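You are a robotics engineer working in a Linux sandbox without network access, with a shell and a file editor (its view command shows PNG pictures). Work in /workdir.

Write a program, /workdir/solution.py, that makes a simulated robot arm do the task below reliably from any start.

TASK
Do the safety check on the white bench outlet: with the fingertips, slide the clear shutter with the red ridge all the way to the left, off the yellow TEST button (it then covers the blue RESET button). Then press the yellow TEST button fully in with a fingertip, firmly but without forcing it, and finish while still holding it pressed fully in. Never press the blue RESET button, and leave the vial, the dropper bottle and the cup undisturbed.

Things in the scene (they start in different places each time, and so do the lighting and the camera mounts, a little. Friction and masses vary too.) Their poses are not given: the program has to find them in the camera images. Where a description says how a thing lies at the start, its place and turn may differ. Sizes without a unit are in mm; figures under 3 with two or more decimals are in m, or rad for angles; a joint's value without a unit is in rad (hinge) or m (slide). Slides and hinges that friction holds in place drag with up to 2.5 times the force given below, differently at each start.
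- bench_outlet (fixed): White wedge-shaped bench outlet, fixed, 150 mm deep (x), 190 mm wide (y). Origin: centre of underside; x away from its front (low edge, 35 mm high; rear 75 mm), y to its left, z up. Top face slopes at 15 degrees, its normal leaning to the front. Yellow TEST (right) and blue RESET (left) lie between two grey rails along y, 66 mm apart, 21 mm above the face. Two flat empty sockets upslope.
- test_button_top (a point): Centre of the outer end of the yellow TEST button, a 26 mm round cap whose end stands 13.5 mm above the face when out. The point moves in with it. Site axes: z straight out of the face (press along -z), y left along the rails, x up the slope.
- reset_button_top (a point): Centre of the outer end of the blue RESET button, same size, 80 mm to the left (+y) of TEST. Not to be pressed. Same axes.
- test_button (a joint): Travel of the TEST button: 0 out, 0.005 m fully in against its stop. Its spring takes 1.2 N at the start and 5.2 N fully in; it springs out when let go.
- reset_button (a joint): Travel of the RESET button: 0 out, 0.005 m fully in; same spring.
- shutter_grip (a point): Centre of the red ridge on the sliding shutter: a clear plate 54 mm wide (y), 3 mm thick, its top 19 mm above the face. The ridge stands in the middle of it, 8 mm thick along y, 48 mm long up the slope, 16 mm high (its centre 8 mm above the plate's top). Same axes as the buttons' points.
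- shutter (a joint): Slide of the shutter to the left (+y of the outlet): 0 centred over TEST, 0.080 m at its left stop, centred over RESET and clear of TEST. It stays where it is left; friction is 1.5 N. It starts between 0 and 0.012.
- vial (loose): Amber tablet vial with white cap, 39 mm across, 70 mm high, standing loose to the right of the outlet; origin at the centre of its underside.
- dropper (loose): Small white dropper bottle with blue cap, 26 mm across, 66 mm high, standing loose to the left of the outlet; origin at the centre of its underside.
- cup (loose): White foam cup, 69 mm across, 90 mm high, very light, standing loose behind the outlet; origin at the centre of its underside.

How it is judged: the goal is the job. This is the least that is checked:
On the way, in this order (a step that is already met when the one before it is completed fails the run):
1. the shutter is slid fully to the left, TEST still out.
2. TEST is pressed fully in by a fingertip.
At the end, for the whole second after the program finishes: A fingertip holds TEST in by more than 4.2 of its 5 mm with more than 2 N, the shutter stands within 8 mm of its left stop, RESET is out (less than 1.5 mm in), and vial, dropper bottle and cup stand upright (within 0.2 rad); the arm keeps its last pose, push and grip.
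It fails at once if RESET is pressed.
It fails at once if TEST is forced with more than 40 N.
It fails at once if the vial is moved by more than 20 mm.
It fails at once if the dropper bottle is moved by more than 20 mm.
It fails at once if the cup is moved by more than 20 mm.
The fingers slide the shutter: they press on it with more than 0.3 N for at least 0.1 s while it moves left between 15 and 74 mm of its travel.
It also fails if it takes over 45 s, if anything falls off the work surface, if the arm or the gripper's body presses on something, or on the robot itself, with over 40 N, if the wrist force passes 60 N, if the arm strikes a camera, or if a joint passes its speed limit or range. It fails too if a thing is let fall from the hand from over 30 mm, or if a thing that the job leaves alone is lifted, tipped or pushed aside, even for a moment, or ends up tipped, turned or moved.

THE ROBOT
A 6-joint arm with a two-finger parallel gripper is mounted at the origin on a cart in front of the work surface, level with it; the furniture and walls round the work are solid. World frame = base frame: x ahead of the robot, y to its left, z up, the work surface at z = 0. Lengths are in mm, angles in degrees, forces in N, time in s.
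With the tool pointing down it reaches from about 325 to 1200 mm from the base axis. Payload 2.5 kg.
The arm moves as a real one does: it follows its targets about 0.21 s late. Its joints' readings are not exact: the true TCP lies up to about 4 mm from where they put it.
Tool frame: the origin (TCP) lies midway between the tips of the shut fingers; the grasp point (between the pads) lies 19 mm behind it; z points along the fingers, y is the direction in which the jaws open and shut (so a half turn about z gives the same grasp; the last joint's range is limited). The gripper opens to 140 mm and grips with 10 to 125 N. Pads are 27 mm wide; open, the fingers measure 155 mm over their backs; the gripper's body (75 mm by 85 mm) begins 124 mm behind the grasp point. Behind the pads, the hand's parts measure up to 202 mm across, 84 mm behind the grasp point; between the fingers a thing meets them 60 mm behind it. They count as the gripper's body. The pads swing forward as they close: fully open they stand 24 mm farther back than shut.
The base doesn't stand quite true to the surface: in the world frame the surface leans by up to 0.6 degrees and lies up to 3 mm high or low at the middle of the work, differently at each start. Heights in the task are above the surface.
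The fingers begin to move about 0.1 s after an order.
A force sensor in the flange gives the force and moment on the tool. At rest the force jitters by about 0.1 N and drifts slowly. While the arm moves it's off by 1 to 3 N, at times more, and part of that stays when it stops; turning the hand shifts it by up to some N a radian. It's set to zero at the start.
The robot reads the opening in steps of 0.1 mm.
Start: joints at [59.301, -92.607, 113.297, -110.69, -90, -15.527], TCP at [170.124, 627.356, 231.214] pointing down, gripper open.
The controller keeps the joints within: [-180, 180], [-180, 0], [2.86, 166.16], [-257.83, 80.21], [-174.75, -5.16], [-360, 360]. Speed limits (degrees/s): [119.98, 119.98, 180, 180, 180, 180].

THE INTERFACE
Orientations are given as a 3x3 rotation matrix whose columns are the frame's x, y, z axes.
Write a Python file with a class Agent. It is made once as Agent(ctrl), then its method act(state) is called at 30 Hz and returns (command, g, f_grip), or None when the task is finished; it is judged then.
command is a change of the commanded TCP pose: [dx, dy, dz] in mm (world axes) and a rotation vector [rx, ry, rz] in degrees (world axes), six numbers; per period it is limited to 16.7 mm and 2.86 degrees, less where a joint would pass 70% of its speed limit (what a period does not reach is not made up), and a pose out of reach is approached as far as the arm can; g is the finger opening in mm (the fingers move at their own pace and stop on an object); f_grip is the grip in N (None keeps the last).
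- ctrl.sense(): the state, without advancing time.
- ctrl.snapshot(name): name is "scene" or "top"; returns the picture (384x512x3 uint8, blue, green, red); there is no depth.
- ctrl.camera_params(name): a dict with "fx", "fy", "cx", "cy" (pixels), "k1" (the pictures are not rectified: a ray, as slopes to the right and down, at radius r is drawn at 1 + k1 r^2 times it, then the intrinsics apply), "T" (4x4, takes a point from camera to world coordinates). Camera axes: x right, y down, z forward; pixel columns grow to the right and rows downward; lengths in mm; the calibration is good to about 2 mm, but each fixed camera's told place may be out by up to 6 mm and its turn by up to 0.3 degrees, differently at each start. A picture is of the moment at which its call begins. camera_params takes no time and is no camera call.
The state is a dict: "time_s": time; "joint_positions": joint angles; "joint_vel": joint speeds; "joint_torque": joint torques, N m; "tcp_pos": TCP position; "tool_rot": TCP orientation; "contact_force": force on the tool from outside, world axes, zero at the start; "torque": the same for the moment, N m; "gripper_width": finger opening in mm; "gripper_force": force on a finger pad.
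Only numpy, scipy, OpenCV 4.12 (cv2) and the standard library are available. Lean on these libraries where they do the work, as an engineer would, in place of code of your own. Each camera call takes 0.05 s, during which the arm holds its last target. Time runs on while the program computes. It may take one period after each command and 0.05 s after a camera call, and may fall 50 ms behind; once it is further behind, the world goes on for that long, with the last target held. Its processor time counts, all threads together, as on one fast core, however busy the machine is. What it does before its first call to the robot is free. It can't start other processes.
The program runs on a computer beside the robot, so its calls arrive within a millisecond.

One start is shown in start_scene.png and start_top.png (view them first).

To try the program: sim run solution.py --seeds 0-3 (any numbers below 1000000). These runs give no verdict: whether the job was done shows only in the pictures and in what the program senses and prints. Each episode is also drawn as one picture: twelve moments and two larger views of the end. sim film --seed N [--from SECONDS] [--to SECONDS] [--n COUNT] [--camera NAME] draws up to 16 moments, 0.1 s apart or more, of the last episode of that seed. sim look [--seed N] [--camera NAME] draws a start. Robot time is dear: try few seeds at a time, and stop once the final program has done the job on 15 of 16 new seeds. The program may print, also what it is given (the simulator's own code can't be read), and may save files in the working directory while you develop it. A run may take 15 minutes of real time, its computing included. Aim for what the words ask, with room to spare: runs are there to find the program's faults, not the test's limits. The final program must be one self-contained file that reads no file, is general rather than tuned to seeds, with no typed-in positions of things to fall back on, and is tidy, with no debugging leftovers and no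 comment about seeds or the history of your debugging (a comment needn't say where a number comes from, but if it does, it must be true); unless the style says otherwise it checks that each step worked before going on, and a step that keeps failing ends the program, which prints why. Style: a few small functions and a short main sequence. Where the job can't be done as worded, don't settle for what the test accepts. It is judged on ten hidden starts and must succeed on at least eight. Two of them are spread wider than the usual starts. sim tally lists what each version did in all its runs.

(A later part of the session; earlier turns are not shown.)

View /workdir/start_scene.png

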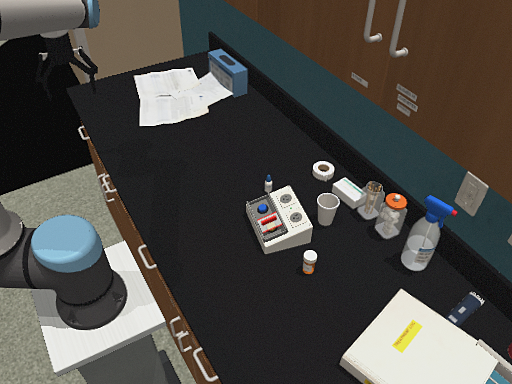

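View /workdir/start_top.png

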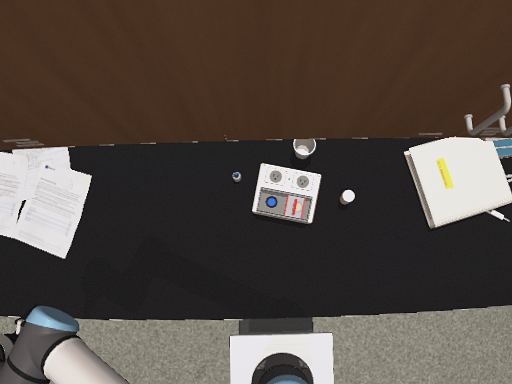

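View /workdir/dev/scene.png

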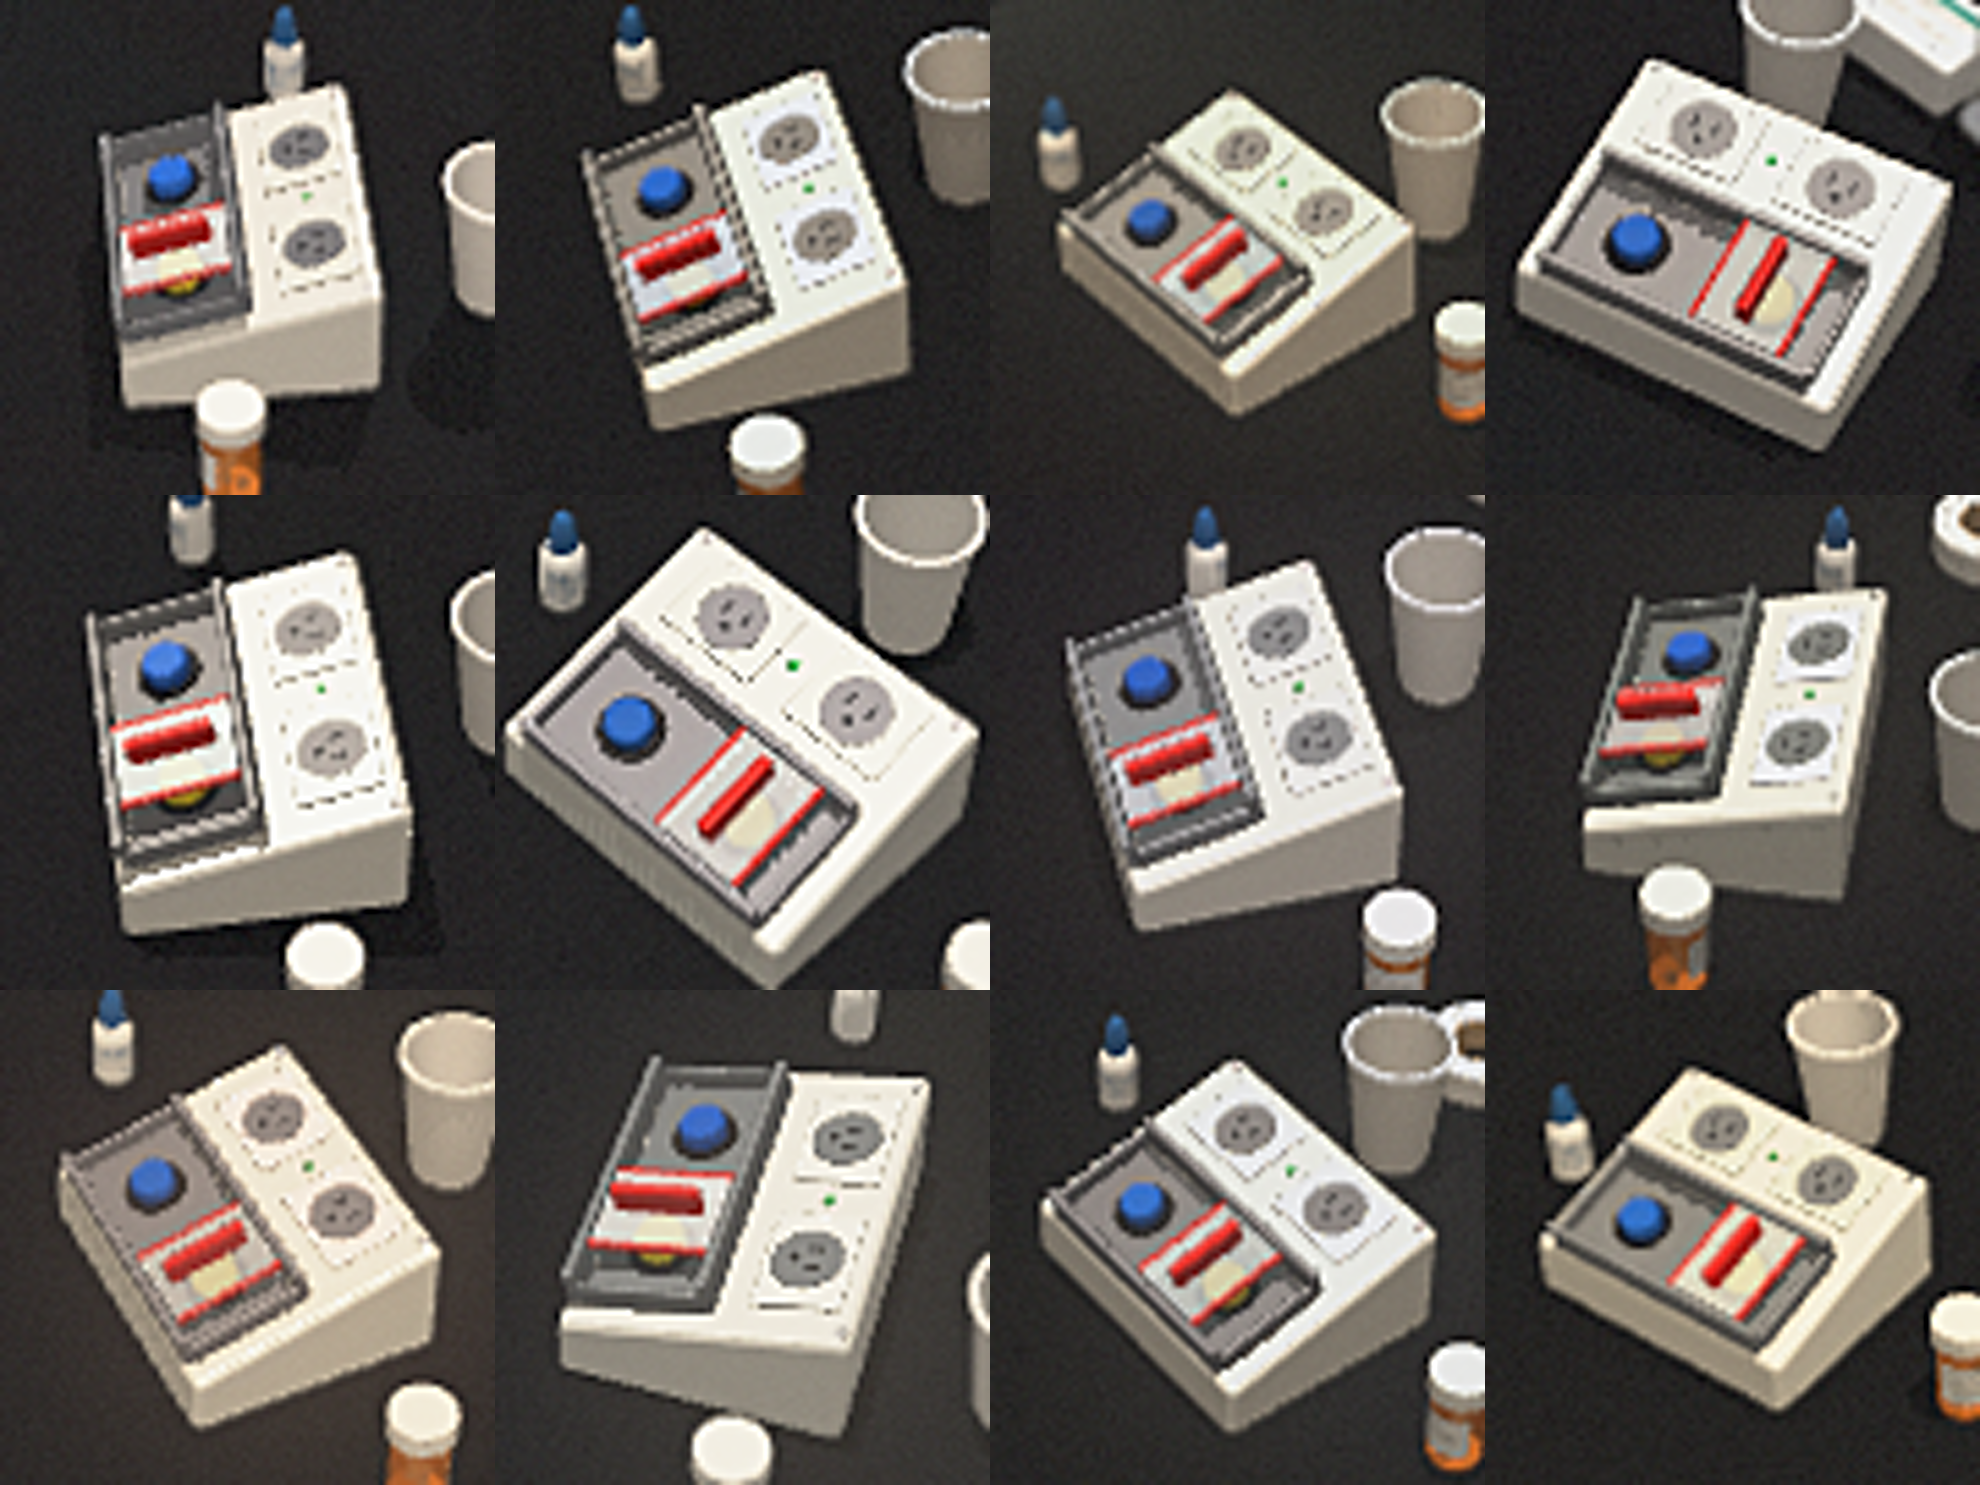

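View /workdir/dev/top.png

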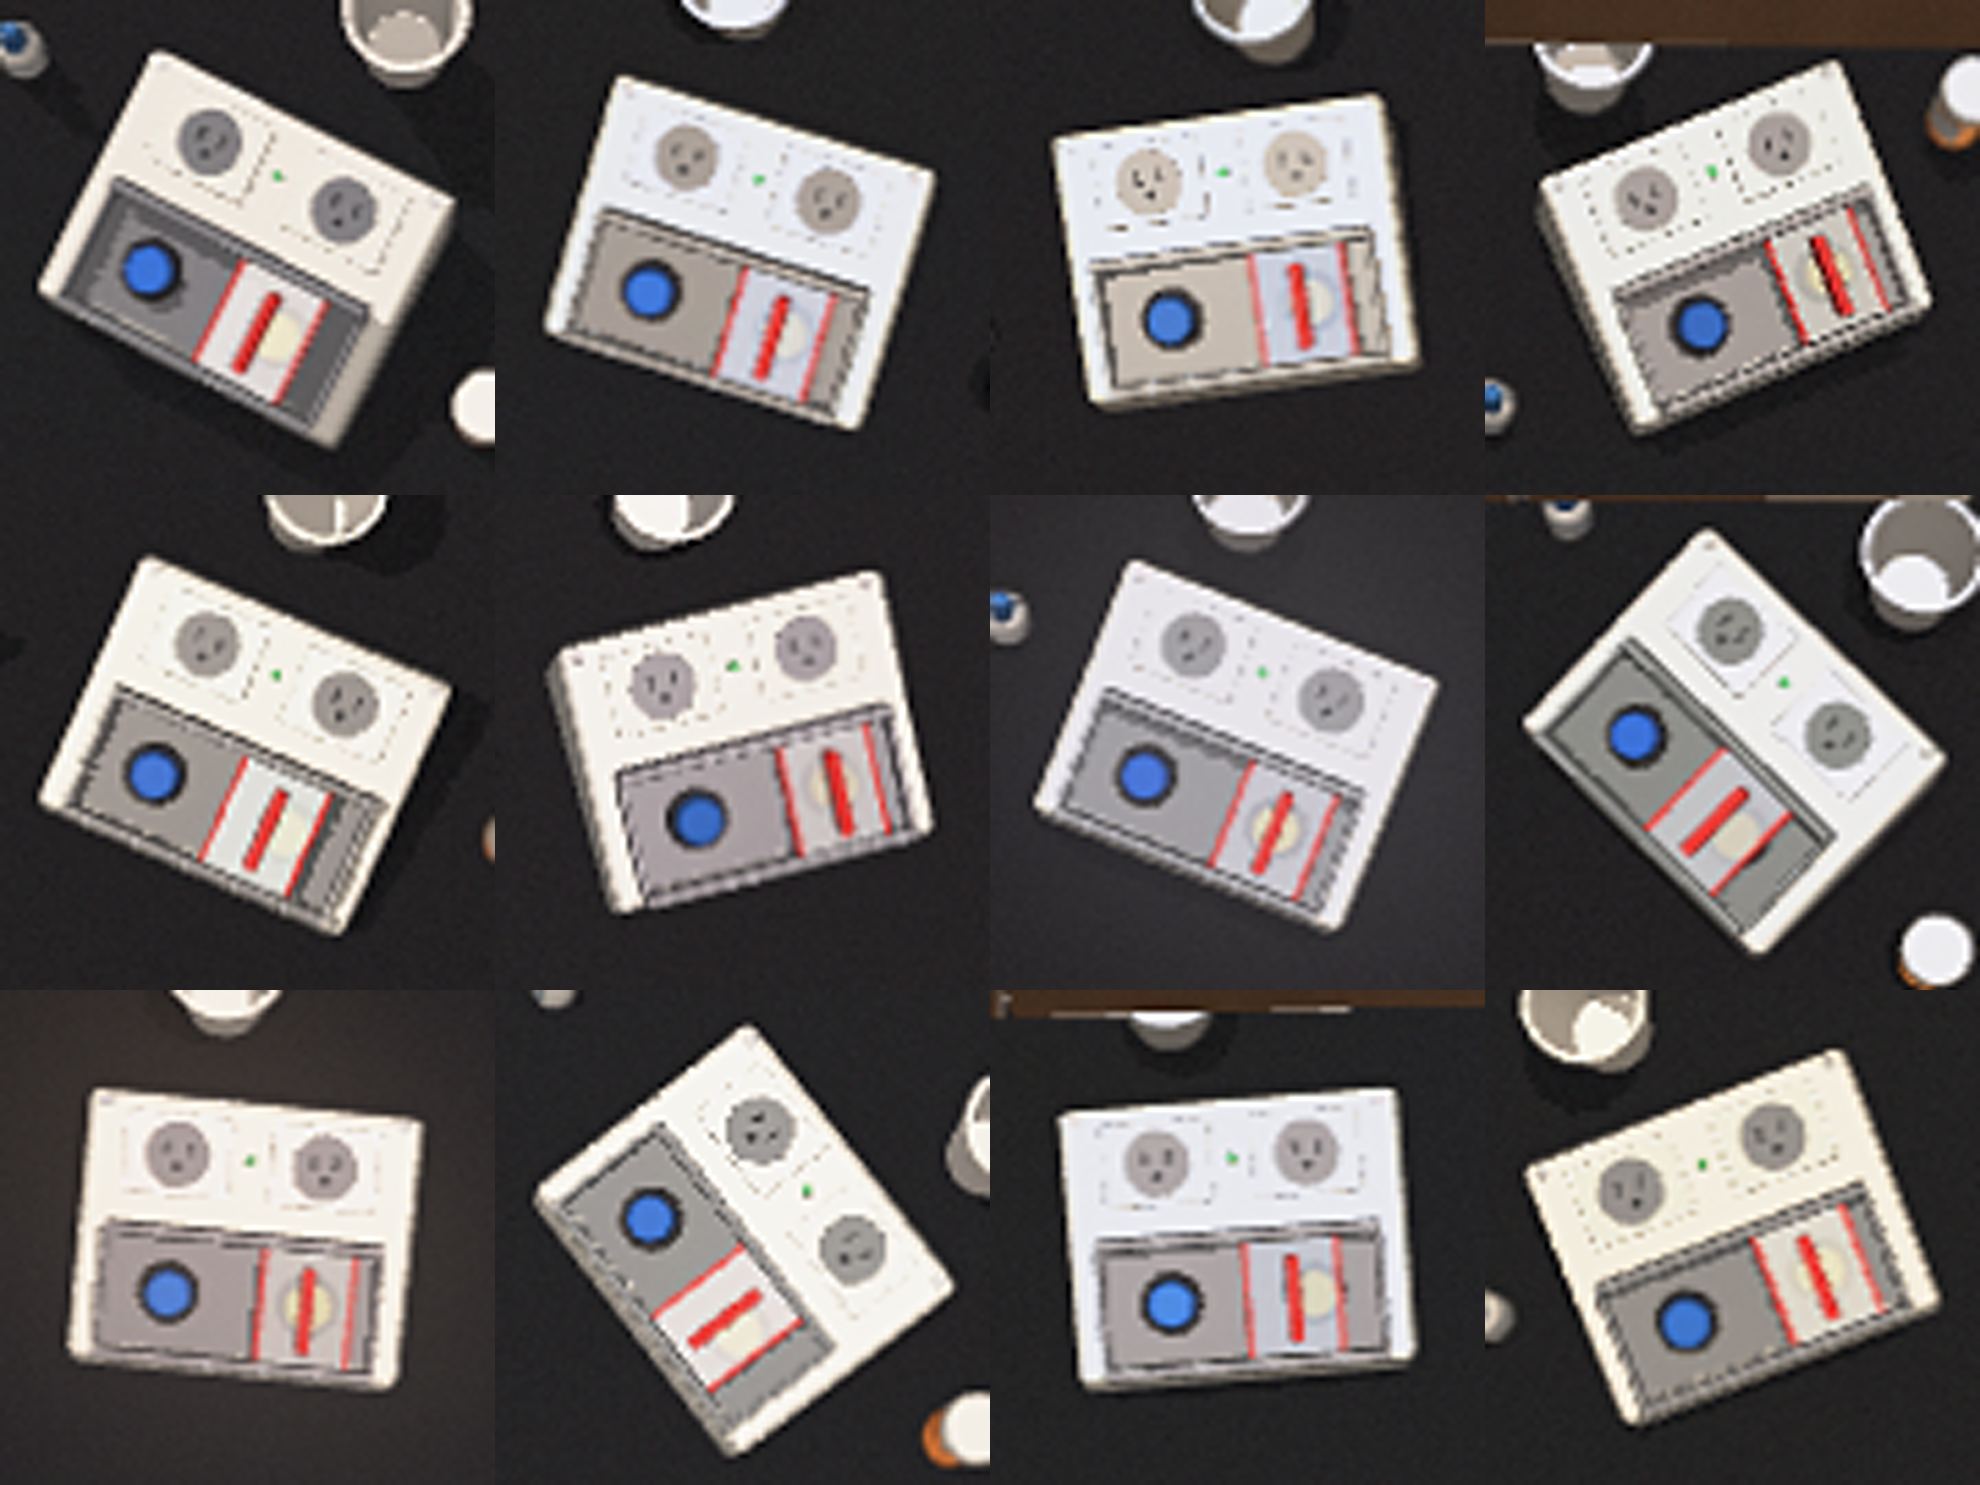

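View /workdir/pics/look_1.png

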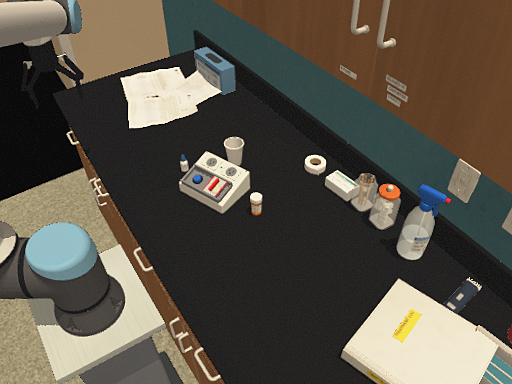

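```bash
cd /workdir; cat > dev/g.py <<'E'
import pickle,glob,cv2,numpy as np
np.set_printoptions(precision=1,suppress=True,linewidth=150)
D=[pickle.load(open(f,'rb')) for f in sorted(glob.glob('dev/d*.pkl'))]
def KD(c): return np.array([[c['fx'],0,c['cx']],[0,c['fy'],c['cy']],[0,0,1]]),np.array([c['k1'],0,0,0])
def ray(c,uv):
    n=cv2.undistortPoints(np.array(uv,float).reshape(-1,1,2),*KD(c)).reshape(-1,2)
    return np.c_[n,np.ones(len(n))]@c['T'][:3,:3].T
def bp(c,uv,z):
    r=ray(c,uv);o=c['T'][:3,3];return o+r*((z-o[2])/r[:,2:])
def proj(c,P):
    p=(np.array(P,float).reshape(-1,3)-c['T'][:3,3])@c['T'][:3,:3]
    return cv2.projectPoints(p,np.zeros(3),np.zeros(3),*KD(c))[0].reshape(-1,2)
if __name__=='__main__':
    d=D[0]
    # cabinet lower edge: top row ~148 at col 256; scene pts
    for z in range(350,651,50):
        print(z,bp(d['top'][1],[(256,149),(100,147)],z)[:,0],bp(d['scene'][1],[(300,52),(440,146)],z)[:,0])
    cv2.imwrite('dev/a.png',cv2.resize(d['scene'][0],None,fx=3,fy=3,interpolation=cv2.INTER_CUBIC))
    q=np.radians(d['st']['joint_positions'])
    for nm,a,dd in(('10e',[0,-612.7,-571.55,0,0,0],[180.7,0,0,174.15,119.85,116.55]),):
        T=np.eye(4)
        for qi,ai,di,al in zip(q,a,dd,np.radians([90,0,0,90,-90,0])):
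            c,s,ca,sa=np.cos(qi),np.sin(qi),np.cos(al),np.sin(al)
            T=T@np.array([[c,-s*ca,s*sa,ai*c],[s,c*ca,-c*sa,ai*s],[0,sa,ca,di],[0,0,0,1]]);print(T[:3,3])
    for d in D:
        for k in('top','scene'):
            im,c=d[k];h=cv2.cvtColor(im,cv2.COLOR_BGR2HSV)
            f=im.astype(int)
            for nm,m in(('b',f[...,0]-np.maximum(f[...,1],f[...,2])>35),('r',f[...,2]-np.maximum(f[...,1],f[...,0])>70)):
                n,l,s,ce=cv2.connectedComponentsWithStats(m.astype('u1'))
                print(k,nm,[(int(s[i,4]),bp(c,ce[i],56 if nm=='b' else 71)[0,:2].round().tolist(),np.median(h[l==i],0).tolist()) for i in range(1,n) if s[i,4]>8])
        print()
E
python3 dev/g.py | head -45
```

View /workdir/dev/a.png

```text
350 [653.6 655. ] [878.9 888.9]
400 [637.1 638.4] [816.4 825.7]
450 [620.6 621.8] [753.9 762.5]
500 [604.  605.2] [691.5 699.3]
550 [587.5 588.6] [629.  636.1]
600 [570.9 572. ] [566.5 572.9]
650 [554.4 555.4] [504.  509.6]
[  0.    0.  180.7]
[ 14.2  24.  792.8]
[-258.7 -435.8  590.8]
[-109.  -524.7  590.8]
[-170.2 -627.8  590.8]
[-170.2 -627.8  474.3]
top b [(62, [527.0, 167.0], [110.0, 184.0, 216.0])]
top r [(20, [504.0, 126.0], [0.5, 151.5, 201.0]), (48, [491.0, 106.0], [1.0, 191.5, 213.0]), (27, [482.0, 81.0], [1.0, 125.0, 220.0])]
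scene b [(16, [657.0, 242.0], [105.5, 162.0, 119.0]), (51, [524.0, 160.0], [109.0, 191.0, 189.0]), (532, [1018.0, -276.0], [109.0, 189.0, 134.0])]
scene r [(93, [492.0, 106.0], [1.0, 194.0, 165.0]), (250, [914.0, -189.0], [10.0, 195.0, 236.0]), (31, [475.0, 70.0], [2.0, 146.0, 198.0]), (23, [1043.0, -322.0], [177.0, 194.0, 179.0]), (41, [426.0, -78.0], [12.0, 197.0, 214.0])]

top b [(60, [457.0, 167.0], [109.0, 180.0, 218.5])]
top r [(19, [439.0, 121.0], [1.0, 146.0, 208.0]), (39, [429.0, 97.0], [1.0, 191.0, 223.0]), (29, [421.0, 72.0], [3.0, 117.0, 219.0])]
scene b [(343, [1043.0, -267.0], [108.0, 194.0, 132.0]), (46, [456.0, 165.0], [109.0, 196.0, 201.5]), (85, [985.0, -287.0], [108.0, 192.0, 112.0])]
scene r [(235, [923.0, -186.0], [11.0, 197.0, 233.0]), (25, [1050.0, -320.0], [178.0, 198.0, 214.0]), (94, [432.0, 102.0], [1.0, 210.0, 184.0]), (35, [420.0, 63.0], [1.0, 177.0, 193.0]), (41, [376.0, -98.0], [13.0, 207.0, 197.0])]

top b [(55, [549.0, 294.0], [109.0, 165.0, 209.0])]
top r [(9, [579.0, 194.0], [2.0, 126.0, 183.0]), (11, [563.0, 244.0], [2.0, 110.0, 218.0]), (41, [552.0, 217.0], [2.0, 188.0, 219.0]), (14, [545.0, 189.0], [2.0, 123.5, 190.5])]
scene b [(36, [554.0, 294.0], [109.0, 166.5, 173.5]), (404, [1043.0, -272.0], [109.0, 171.0, 123.0])]
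scene r [(17, [556.0, 237.0], [2.0, 148.0, 217.0]), (53, [560.0, 220.0], [2.0, 192.0, 177.0]), (27, [560.0, 185.0], [2.0, 166.0, 184.0]), (224, [932.0, -186.0], [10.0, 194.0, 229.0]), (13, [611.0, 23.0], [12.0, 202.0, 197.0]), (26, [1063.0, -319.0], [178.0, 190.5, 198.5]), (46, [859.0, -711.0], [0.0, 160.0, 168.0])]

top b [(57, [606.0, -102.0], [109.0, 177.0, 193.0])]
top r [(29, [640.0, -196.0], [2.0, 125.0, 207.0]), (35, [632.0, -175.0], [1.0, 197.0, 221.0]), (30, [621.0, -149.0], [1.0, 153.5, 216.5])]
scene b [(539, [1031.0, -268.0], [109.0, 193.0, 105.0]), (60, [599.0, -97.0], [109.0, 187.0, 195.0])]
scene r [(221, [927.0, -178.0], [10.0, 197.0, 236.0]), (23, [1056.0, -314.0], [177.0, 200.0, 185.0]), (28, [611.0, -149.0], [1.0, 180.0, 218.5]), (44, [627.0, -166.0], [1.0, 210.5, 227.5]), (29, [633.0, -196.0], [1.0, 190.0, 224.0]), (34, [692.0, -296.0], [12.0, 203.0, 195.5])]

top b [(59, [462.0, -46.0], [110.0, 170.0, 210.0])]
top r [(22, [441.0, -83.0], [1.0, 156.0, 225.0]), (40, [427.0, -105.0], [1.0, 187.5, 228.5]), (21, [419.0, -129.0], [1.0, 176.0, 227.0])]
scene b [(526, [1024.0, -263.0], [109.0, 188.0, 113.0]), (53, [454.0, -42.0], [109.0, 170.0, 220.0])]
scene r [(219, [922.0, -177.0], [10.0, 196.0, 235.0]), (24, [1049.0, -308.0], [177.0, 194.5, 197.0]), (28, [431.0, -84.0], [2.0, 130.5, 238.0]), (75, [421.0, -100.0], [1.0, 209.0, 139.0]), (33, [409.0, -131.0], [2.0, 169.0, 219.0]), (56, [387.0, -292.0], [12.0, 195.0, 194.5]), (59, [826.0, -703.0], [179.0, 178.0, 126.0])]

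top b [(10, [476.0, -60.0], [106.0, 164.5, 158.0]), (59, [439.0, -185.0], [109.0, 178.0, 192.0])]
top r [(27, [458.0, -284.0], [1.0, 139.0, 223.0]), (29, [448.0, -234.0], [0.0, 146.0, 190.0]), (43, [452.0, -262.0], [1.0, 200.0, 219.0])]
scene b [(530, [1028.0, -268.0], [109.0, 189.0, 118.5]), (10, [475.0, -55.0], [105.0, 161.0, 136.0]), (68, [436.0, -186.0], [108.0, 184.5, 200.0])]
scene r [(212, [923.0, -183.0], [10.0, 193.5, 235.0]), (24, [1052.0, -315.0], [177.0, 193.0, 197.5]), (33, [442.0, -239.0], [1.0, 177.0, 230.0]), (68, [450.0, -258.0], [1.0, 207.5, 225.5]), (38, [454.0, -288.0], [1.0, 187.0, 234.0]), (14, [468.0, -427.0], [13.0, 203.0, 195.0])]

top b [(9, [638.0, 126.0], [107.0, 150.0, 169.0]), (57, [539.0, 40.0], [111.0, 166.0, 215.0])]
top r [(22, [516.0, -9.0], [0.0, 134.0, 217.5]), (38, [506.0, -33.0], [0.0, 166.0, 224.0]), (25, [496.0, -56.0], [0.0, 111.0, 214.0])]
```

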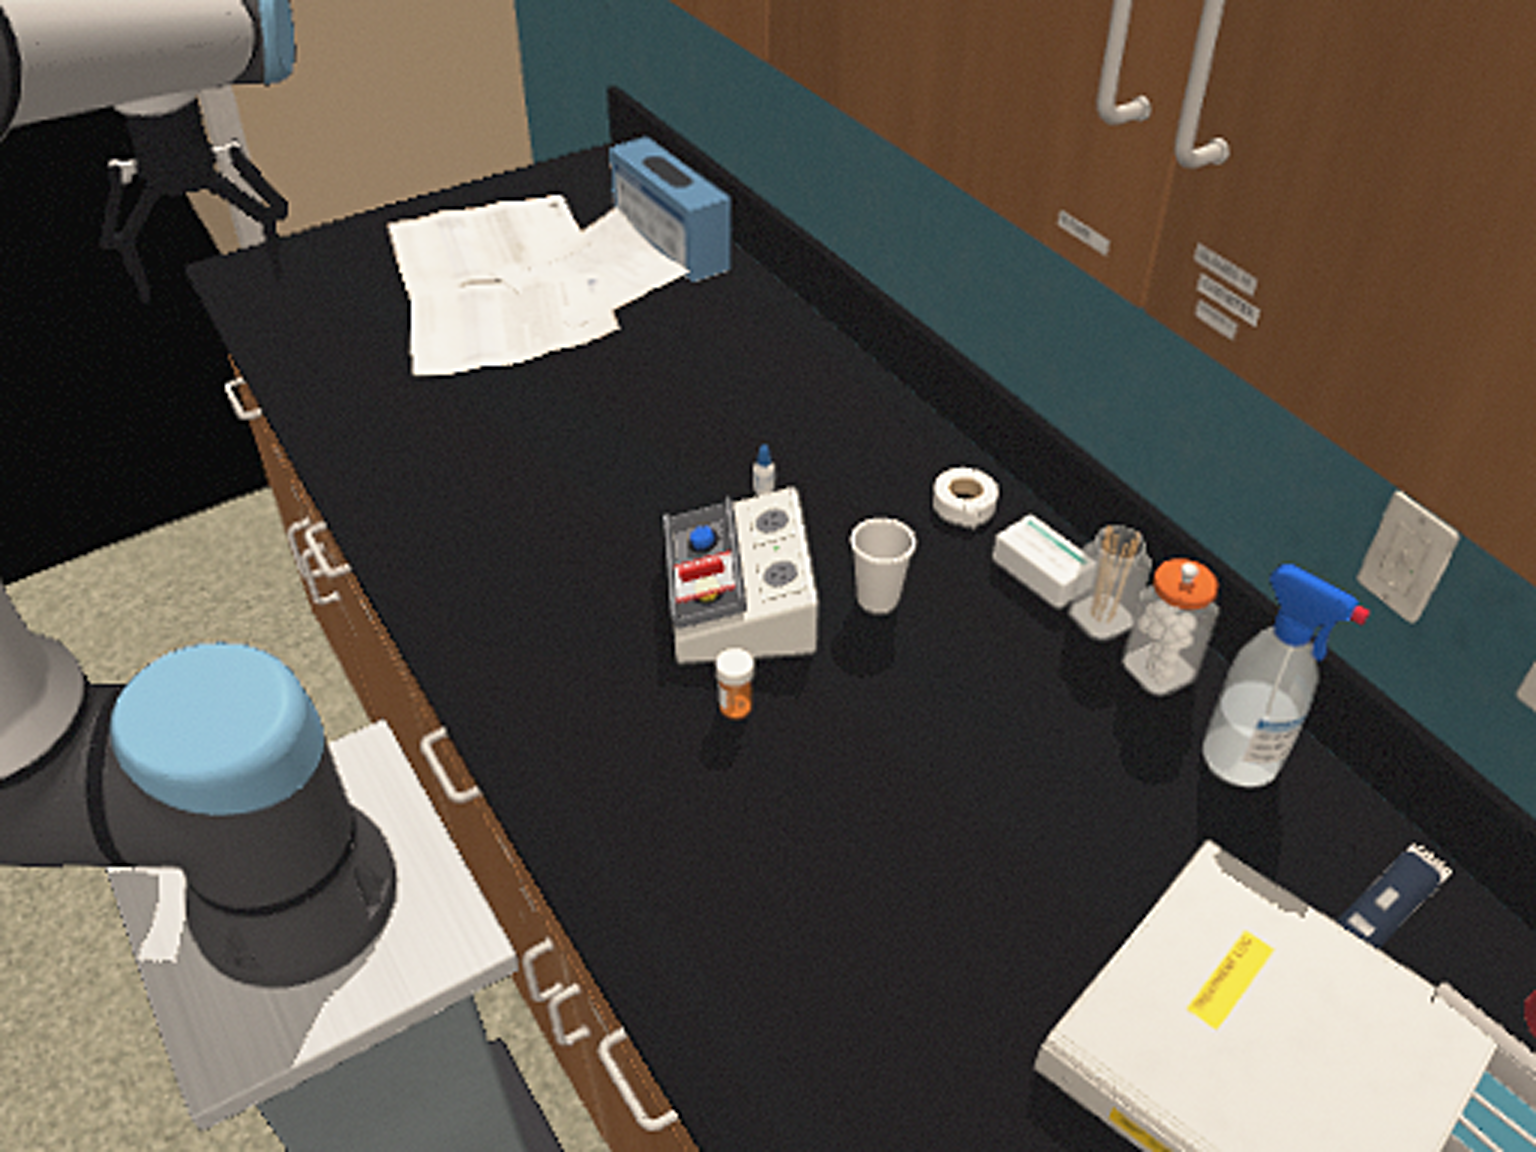

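```bash
cd /workdir; cat > solution.py <<'E'
"""Bench outlet safety check: slide the shutter to its left stop, then hold TEST in.

The cameras give the outlet's pose to a few mm; touch gives the rest: the shutter plate
fixes the height, and the shutter's stop fixes the place of TEST along the rails.
Lengths are in mm. The face frame has its origin on the sloping face under TEST,
x up the slope, y to the left along the rails and z out of the face.
"""
import cv2
import numpy as np
from scipy.optimize import minimize
from scipy.spatial.transform import Rotation

SLOPE = 15.0            # degrees
ROW_HEIGHT = 45.0       # of the face above the bench, at the buttons
SPACING = 80.0          # TEST to RESET, and the shutter's travel
CAP_TOP, CAP_RADIUS, STROKE = 13.5, 13.0, 5.0
PLATE_TOP, PLATE_HALF = 19.0, 27.0
RIDGE_TOP, RIDGE_HALF = 35.0, 4.0
TIP_HALF = 8.0          # half the thickness of the shut fingertips
TRAVEL_HEIGHT = 135.0   # tips above the cup, wrist below the wall cabinet
GRIP, TOUCH_FORCE, STOP_FORCE, HOLD_FORCE = 30.0, 4.0, 10.0, 12.0   # N
RATE = 30.0             # Hz
TRIES = 3


class StepFailed(Exception):
    pass


# ---------------------------------------------------------------- vision

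def lens(cam):
    matrix = np.array([[cam["fx"], 0, cam["cx"]], [0, cam["fy"], cam["cy"]], [0, 0, 1.0]])
    return matrix, np.array([cam["k1"], 0.0, 0.0, 0.0])


def to_pixels(cam, points):
    local = (points - cam["T"][:3, 3]) @ cam["T"][:3, :3]
    return cv2.projectPoints(local, np.zeros(3), np.zeros(3), *lens(cam))[0].reshape(-1, 2)


def to_world(cam, pixel, height):
    slopes = cv2.undistortPoints(np.float64(pixel).reshape(1, 1, 2), *lens(cam)).ravel()
    eye, ray = cam["T"][:3, 3], cam["T"][:3, :3] @ [*slopes, 1.0]
    return eye + ray * (height - eye[2]) / ray[2]


def face_axes(yaw):
    return Rotation.from_euler("ZY", [yaw, -SLOPE], degrees=True).as_matrix()


def colour_map(image, hue, spread):
    """How well each pixel shows a strong colour of this hue, 0..1."""
    h, s, v = cv2.split(cv2.cvtColor(image, cv2.COLOR_BGR2HSV).astype(np.float32))
    near = np.abs((h - hue + 90) % 180 - 90) <= spread
    return near * np.clip((s - 60) / 100, 0, 1) * np.clip((v - 50) / 40, 0, 1)


def blobs(cam, colour, height, min_area, max_area):
    """World positions of the patches of a colour, if they lie at this height."""
    _, _, stats, centres = cv2.connectedComponentsWithStats(np.uint8(colour > 0.5))
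    return [to_world(cam, centre, height) for centre, area in zip(centres, stats[:, 4])
            if min_area <= area <= max_area]


def grid(xs, ys, zs):
    return np.stack(np.meshgrid(xs, ys, zs), -1).reshape(-1, 3).astype(float)


def fit_outlet(cam, blue, red, guess):
    """Lay models of the blue cap and the shutter's red parts on a picture's colour maps.

    Returns the match (0..1) and the pose: RESET's x and y, yaw, the shutter's slide.
    """
    cap = grid(np.linspace(-12, 12, 7), np.linspace(-12, 12, 7), [CAP_TOP - 5, CAP_TOP])
    cap = cap[np.hypot(cap[:, 0], cap[:, 1]) <= CAP_RADIUS]
    ridge = grid(np.linspace(-24, 24, 13), [-2, 2], [PLATE_TOP + 4, RIDGE_TOP - 2])
    edges = grid(np.linspace(-28, 28, 13), [1 - PLATE_HALF, PLATE_HALF - 1], [PLATE_TOP])
    shutter = np.vstack([ridge, edges])
    blue, red = (cv2.GaussianBlur(colour, (0, 0), 1.0) for colour in (blue, red))

    def matches(pose):
        x, y, yaw, slide = pose
        points = np.vstack([cap, shutter + [0, slide - SPACING, 0]])
        pixels = np.float32(to_pixels(cam, points @ face_axes(yaw).T + [x, y, ROW_HEIGHT]))
        return [cv2.remap(colour, part[None], None, cv2.INTER_LINEAR).mean()
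                for colour, part in zip((blue, red), np.split(pixels, [len(cap)]))]

    simplex = guess + np.vstack([np.zeros(4), 3 * np.eye(4)])
    pose = minimize(lambda p: -sum(matches(p)), guess, method="Nelder-Mead",
                    options={"initial_simplex": simplex, "xatol": 0.1, "fatol": 1e-3}).x
    return min(matches(pose)), pose


def find_outlet(image, cam):
    """The outlet's pose in one picture, from a blue cap with red beside it, or None."""
    blue, red = colour_map(image, 109, 8), colour_map(image, 0, 6)
    ridges = blobs(cam, red, ROW_HEIGHT + 27, 12, 250)
    fits = []
    for cap in blobs(cam, blue, ROW_HEIGHT + 11, 22, 150):
        near = [ridge for ridge in ridges if 35 < np.linalg.norm((cap - ridge)[:2]) < 120]
        if near:
            left = cap - np.mean(near, axis=0)
            yaw = np.degrees(np.arctan2(-left[0], left[1]))
            slides = (0.0, 12.0)
            fits += [fit_outlet(cam, blue, red, np.array([*cap[:2], yaw, s])) for s in slides]
    fits = [fit for fit in fits if fit[0] > 0.3]
    return max(fits, key=lambda fit: fit[0])[1] if fits else None


def locate(ctrl):
    """The face frame's origin and axes and the shutter's slide, averaged over the cameras."""
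    for _ in range(TRIES):
        views = [find_outlet(ctrl.snapshot(name), ctrl.camera_params(name))
                 for name in ("top", "scene")]
        poses = [pose for pose in views if pose is not None]
        if poses and np.all(np.ptp(poses, axis=0) < [30, 30, 10, 10]):
            x, y, yaw, slide = np.mean(poses, axis=0)
            axes = face_axes(yaw)
            return np.array([x, y, ROW_HEIGHT]) - SPACING * axes[:, 1], axes, slide
    raise StepFailed("the outlet is not seen, or the cameras disagree about it")


# ---------------------------------------------------------------- motion

class Agent:
    """Motions are generators that yield one pose change per control period."""

    def __init__(self, ctrl):
        self.ctrl = ctrl
        self.state = None
        self.origin = self.axes = None
        self.script = self.run()

    def act(self, state):
        self.state = state
        try:
            return next(self.script), 0.0, GRIP
        except StepFailed as failure:
            print("Stopped:", failure)
        except StopIteration:
            pass
        return None

    def tip(self):
        """The fingertips in the face frame."""
        return (self.state["tcp_pos"] - self.origin) @ self.axes

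    def rest(self, seconds):
        """Hold still; returns the mean force over the last few periods."""
        forces = []
        for _ in range(round(seconds * RATE)):
            yield np.zeros(6)
            forces.append(self.state["contact_force"])
        return np.mean(forces[-4:], axis=0)

    def glide(self, shift, turn=np.zeros(3), speed=80.0):
        """A straight move in world axes that starts and ends gently."""
        seconds = max(0.3, 1.6 * np.linalg.norm(shift) / speed, np.linalg.norm(turn) / 35)
        progress = (1 - np.cos(np.linspace(0, np.pi, round(seconds * RATE) + 1))) / 2
        for share in np.diff(progress):
            yield share * np.r_[shift, turn]

    def go(self, point):
        """Move the tips to a point of the face frame and check that they arrive."""
        yield from self.glide(self.axes @ (point - self.tip()))
        yield from self.rest(0.4)
        if np.linalg.norm(point - self.tip()) > 3:
            raise StepFailed("the arm does not reach its target")

    def feel(self, direction, reach, limit, speed, zero=None):
        """Creep along a face direction until it resists with `limit` N.

        Returns the tips' place at that moment, or None if nothing is met within reach.
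        """
        if zero is None:
            zero = yield from self.rest(0.2)
        heading, start = self.axes @ direction, self.state["tcp_pos"]
        for count in range(1, round(reach / speed * RATE) + 1):
            yield np.r_[heading * speed / RATE, 0, 0, 0]
            if (zero - self.state["contact_force"]) @ heading > limit:
                contact = self.tip()
                lead = count * speed / RATE - (self.state["tcp_pos"] - start) @ heading
                yield np.r_[-lead * heading, 0, 0, 0]
                yield from self.rest(0.3)
                return contact
        yield from self.rest(0.3)
        return None

    # ------------------------------------------------------------ steps

    def approach(self, y):
        """Swing round the base to a point over the face, jaws along the rails."""
        rise = (TRAVEL_HEIGHT - ROW_HEIGHT) / self.axes[2, 2]
        start, goal = self.state["tcp_pos"], self.origin + self.axes @ [0, y, rise]
        bearing = (np.arctan2(start[1], start[0]) + np.arctan2(goal[1], goal[0])) / 2
        radius = np.hypot(*goal[:2])
        via = np.array([radius * np.cos(bearing), radius * np.sin(bearing), TRAVEL_HEIGHT])
        tool = self.axes * [1, -1, -1]
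        for point, share in ((via, 0.7), (goal, 1.0)):
            turn = Rotation.from_matrix(tool @ self.state["tool_rot"].T).as_rotvec(degrees=True)
            yield from self.glide(point - self.state["tcp_pos"], share * turn, speed=350.0)
            yield from self.rest(0.4)

    def touch_plate(self, y):
        """Touch the plate to the right of the ridge and take the face's height from it."""
        for _ in range(TRIES):
            yield from self.go([0, y, RIDGE_TOP + 10])
            contact = yield from self.feel([0, 0, -1], 38, TOUCH_FORCE, 8.0)
            if contact is None:
                raise StepFailed("the shutter plate is not where it was seen")
            if contact[2] < (PLATE_TOP + RIDGE_TOP) / 2 + 1:
                self.origin = self.origin + self.axes[:, 2] * (contact[2] - PLATE_TOP)
                return y
            yield from self.go([0, y, RIDGE_TOP + 10])
            y -= 8
        raise StepFailed("the fingertips keep landing on the ridge")

    def slide_shutter(self, y):
        """Push the ridge to its stop and take TEST's place along the rails from that."""
        at_stop = SPACING - RIDGE_HALF - TIP_HALF
        yield from self.go([0, y, PLATE_TOP + 6])
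        zero = yield from self.rest(0.2)
        yield from self.feel([0, 1, 0], at_stop - 14 - y, STOP_FORCE, 25.0, zero)
        for _ in range(TRIES):
            contact = yield from self.feel([0, 1, 0], at_stop + 16 - self.tip()[1], STOP_FORCE, 6.0, zero)
            if contact is None:
                raise StepFailed("the fingertips missed the ridge")
            if contact[1] > at_stop - 14:
                self.origin = self.origin + self.axes[:, 1] * (contact[1] - at_stop)
                return
        raise StepFailed("the shutter sticks short of its stop")

    def press_test(self):
        """Press TEST to its stop and keep a firm push on it."""
        yield from self.go([0, 0, PLATE_TOP + 6])
        yield from self.go([0, 0, CAP_TOP + 3])
        zero = yield from self.rest(0.3)
        contact = yield from self.feel([0, 0, -1], 13, HOLD_FORCE - 3, 3.0, zero)
        for _ in range(8):
            push = ((yield from self.rest(0.4)) - zero) @ self.axes[:, 2]
            print("push", push, self.tip())
            if abs(push - HOLD_FORCE) < 2:
                return
            yield np.r_[self.axes[:, 2] * np.clip((push - HOLD_FORCE) / 50, -0.2, 0.2), 0, 0, 0]

    def run(self):
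        self.origin, self.axes, slide = locate(self.ctrl)
        y = slide - RIDGE_HALF - TIP_HALF - 11
        yield from self.approach(y)
        y = yield from self.touch_plate(y)
        yield from self.slide_shutter(y)
        yield from self.press_test()
E
cat > dev/v.py <<'E'
import sys,time;sys.path[:0]=['.','dev']
from g import *
import solution as S
tiles={'top':[],'scene':[]}
for d in D:
    r=[]
    for k in('top','scene'):
        t=time.time();p=S.find_outlet(*d[k]);t=time.time()-t;r.append(p)
        im,c=d[k];m=S.fit_outlet(c,S.colour_map(im,109,8),S.colour_map(im,0,6),p)[0]
        print(k,p,'%.2f %.2fs'%(m,t),S.find_outlet(d['more'][k],c)-p,end=' | ')
        A=S.face_axes(p[2]);o=np.r_[p[:2],45];Z=S.Rotation.from_euler('Z',p[2],degrees=True).as_matrix()
        x0=-10/np.tan(np.radians(15))
        P=np.array([[-75,-95,35],[-75,95,35],[75,95,75],[75,-95,75]])-[x0,40,45]
        uv=proj(c,P@Z.T+o);ce=uv.mean(0).astype(int)
        t=cv2.resize(im[ce[1]-45:ce[1]+45,ce[0]-45:ce[0]+45],None,fx=4,fy=4,interpolation=cv2.INTER_CUBIC)
        cv2.polylines(t,[np.int32(((uv-ce+45+.5)*4).round())],True,(0,255,0));tiles[k].append(t)
    print(r[0]-r[1])
T=tiles['top']+tiles['scene']
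cv2.imwrite('dev/a.png',np.vstack([np.hstack(T[i:i+6]) for i in range(0,24,6)]))
d=D[0]
for z in (560,580,600,620):print(z,bp(d['top'][1],[(256,149)],z)[:,0],bp(d['scene'][1],[(381,101),(511,195)],z)[:,0])
E
python3 dev/v.py
```

View /workdir/dev/a.png

```text
top [530.  165.8 -27.4   8.5] 0.53 0.08s [-0.4  0.3  0.5  0.1] | scene [526.8 158.5 -26.7  11.4] 0.65 0.12s [-0.1 -0.2 -0.1  0.2] | [ 3.2  7.3 -0.7 -2.9]
top [460.1 165.4 -19.1   5.2] 0.49 0.09s [-0.1  0.   0.2 -0. ] | scene [459.1 163.3 -18.9   6.2] 0.64 0.08s [-0.1 -0.   0.1  0.1] | [ 1.   2.1 -0.2 -1. ]
top [551.8 294.1   5.5   3.4] 0.47 0.13s [-0.3  0.1  0.2 -0.1] | scene [556.6 293.1   7.3   4.9] 0.61 0.08s [-0.  -0.2  0.   0.2] | [-4.7  1.  -1.9 -1.5]
top [ 608.8 -100.6   23.     3.4] 0.55 0.12s [-0.  -0.1  0.5  0.1] | scene [601.2 -96.   24.4   4.4] 0.61 0.13s [-0.2  0.2  0.2 -0.3] | [ 7.6 -4.6 -1.3 -1. ]
top [464.5 -46.8 -25.9  11.5] 0.52 0.14s [-0.3 -0.   0.   0.2] | scene [456.2 -44.1 -26.2  12.8] 0.63 0.12s [ 0.2  0.1 -0.2 -0.3] | [ 8.3 -2.8  0.2 -1.3]
top [ 441.3 -185.    13.     3. ] 0.55 0.11s [-0.3  0.1  0.5 -0.1] | scene [ 438.6 -185.2   14.6    5.3] 0.65 0.09s [-0.1  0.1 -0.  -0.3] | [ 2.7  0.2 -1.6 -2.3]
top [541.5  38.7 -21.1   0.5] 0.47 0.09s [-0.2  0.   0.1  0. ] | scene [544.5  47.  -20.9   2. ] 0.65 0.07s [-0.3  0.   0.4  0.2] | [-3.  -8.3 -0.3 -1.5]
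top [615.2  88.1 -45.2  12.1] 0.55 0.07s [ 0.   0.1 -0.1 -0.1] | scene [611.   88.2 -47.4  12.6] 0.72 0.15s [ 0.   0.1  0.1 -0. ] | [ 4.1 -0.2  2.1 -0.5]
top [521.8  57.2  -7.3   2. ] 0.47 0.12s [ 0.  -0.1 -0.2 -0.1] | scene [527.7  63.8  -7.1   2.7] 0.66 0.07s [ 0.   0.3  0.2 -0.2] | [-5.9 -6.5 -0.2 -0.7]
top [ 575.3 -125.9  -53.2   10.1] 0.50 0.08s [-0.1 -0.2 -0.3  0.1] | scene [ 572.2 -123.1  -54.3   11.2] 0.68 0.07s [ 0.1 -0.   0.1 -0.1] | [ 3.1 -2.8  1.1 -1.1]
top [576.3  75.1   2.9  11.8] 0.48 0.08s [-0.  -0.2 -0.   0.2] | scene [577.3  77.3   4.2  13.3] 0.64 0.10s [-0.3  0.3 -0.1 -0.6] | [-1.  -2.2 -1.3 -1.6]
top [460.1 238.   19.8   1.6] 0.54 0.11s [0. 0. 0. 0.] | scene [466.  231.3  22.2   3.8] 0.64 0.12s [ 0.2  0.1 -0.2 -0. ] | [-5.8  6.7 -2.4 -2.2]
560 [584.2] [633.  628.7]
580 [577.5] [607.4 603.2]
600 [570.9] [581.7 577.7]
620 [564.3] [556.  552.2]
```

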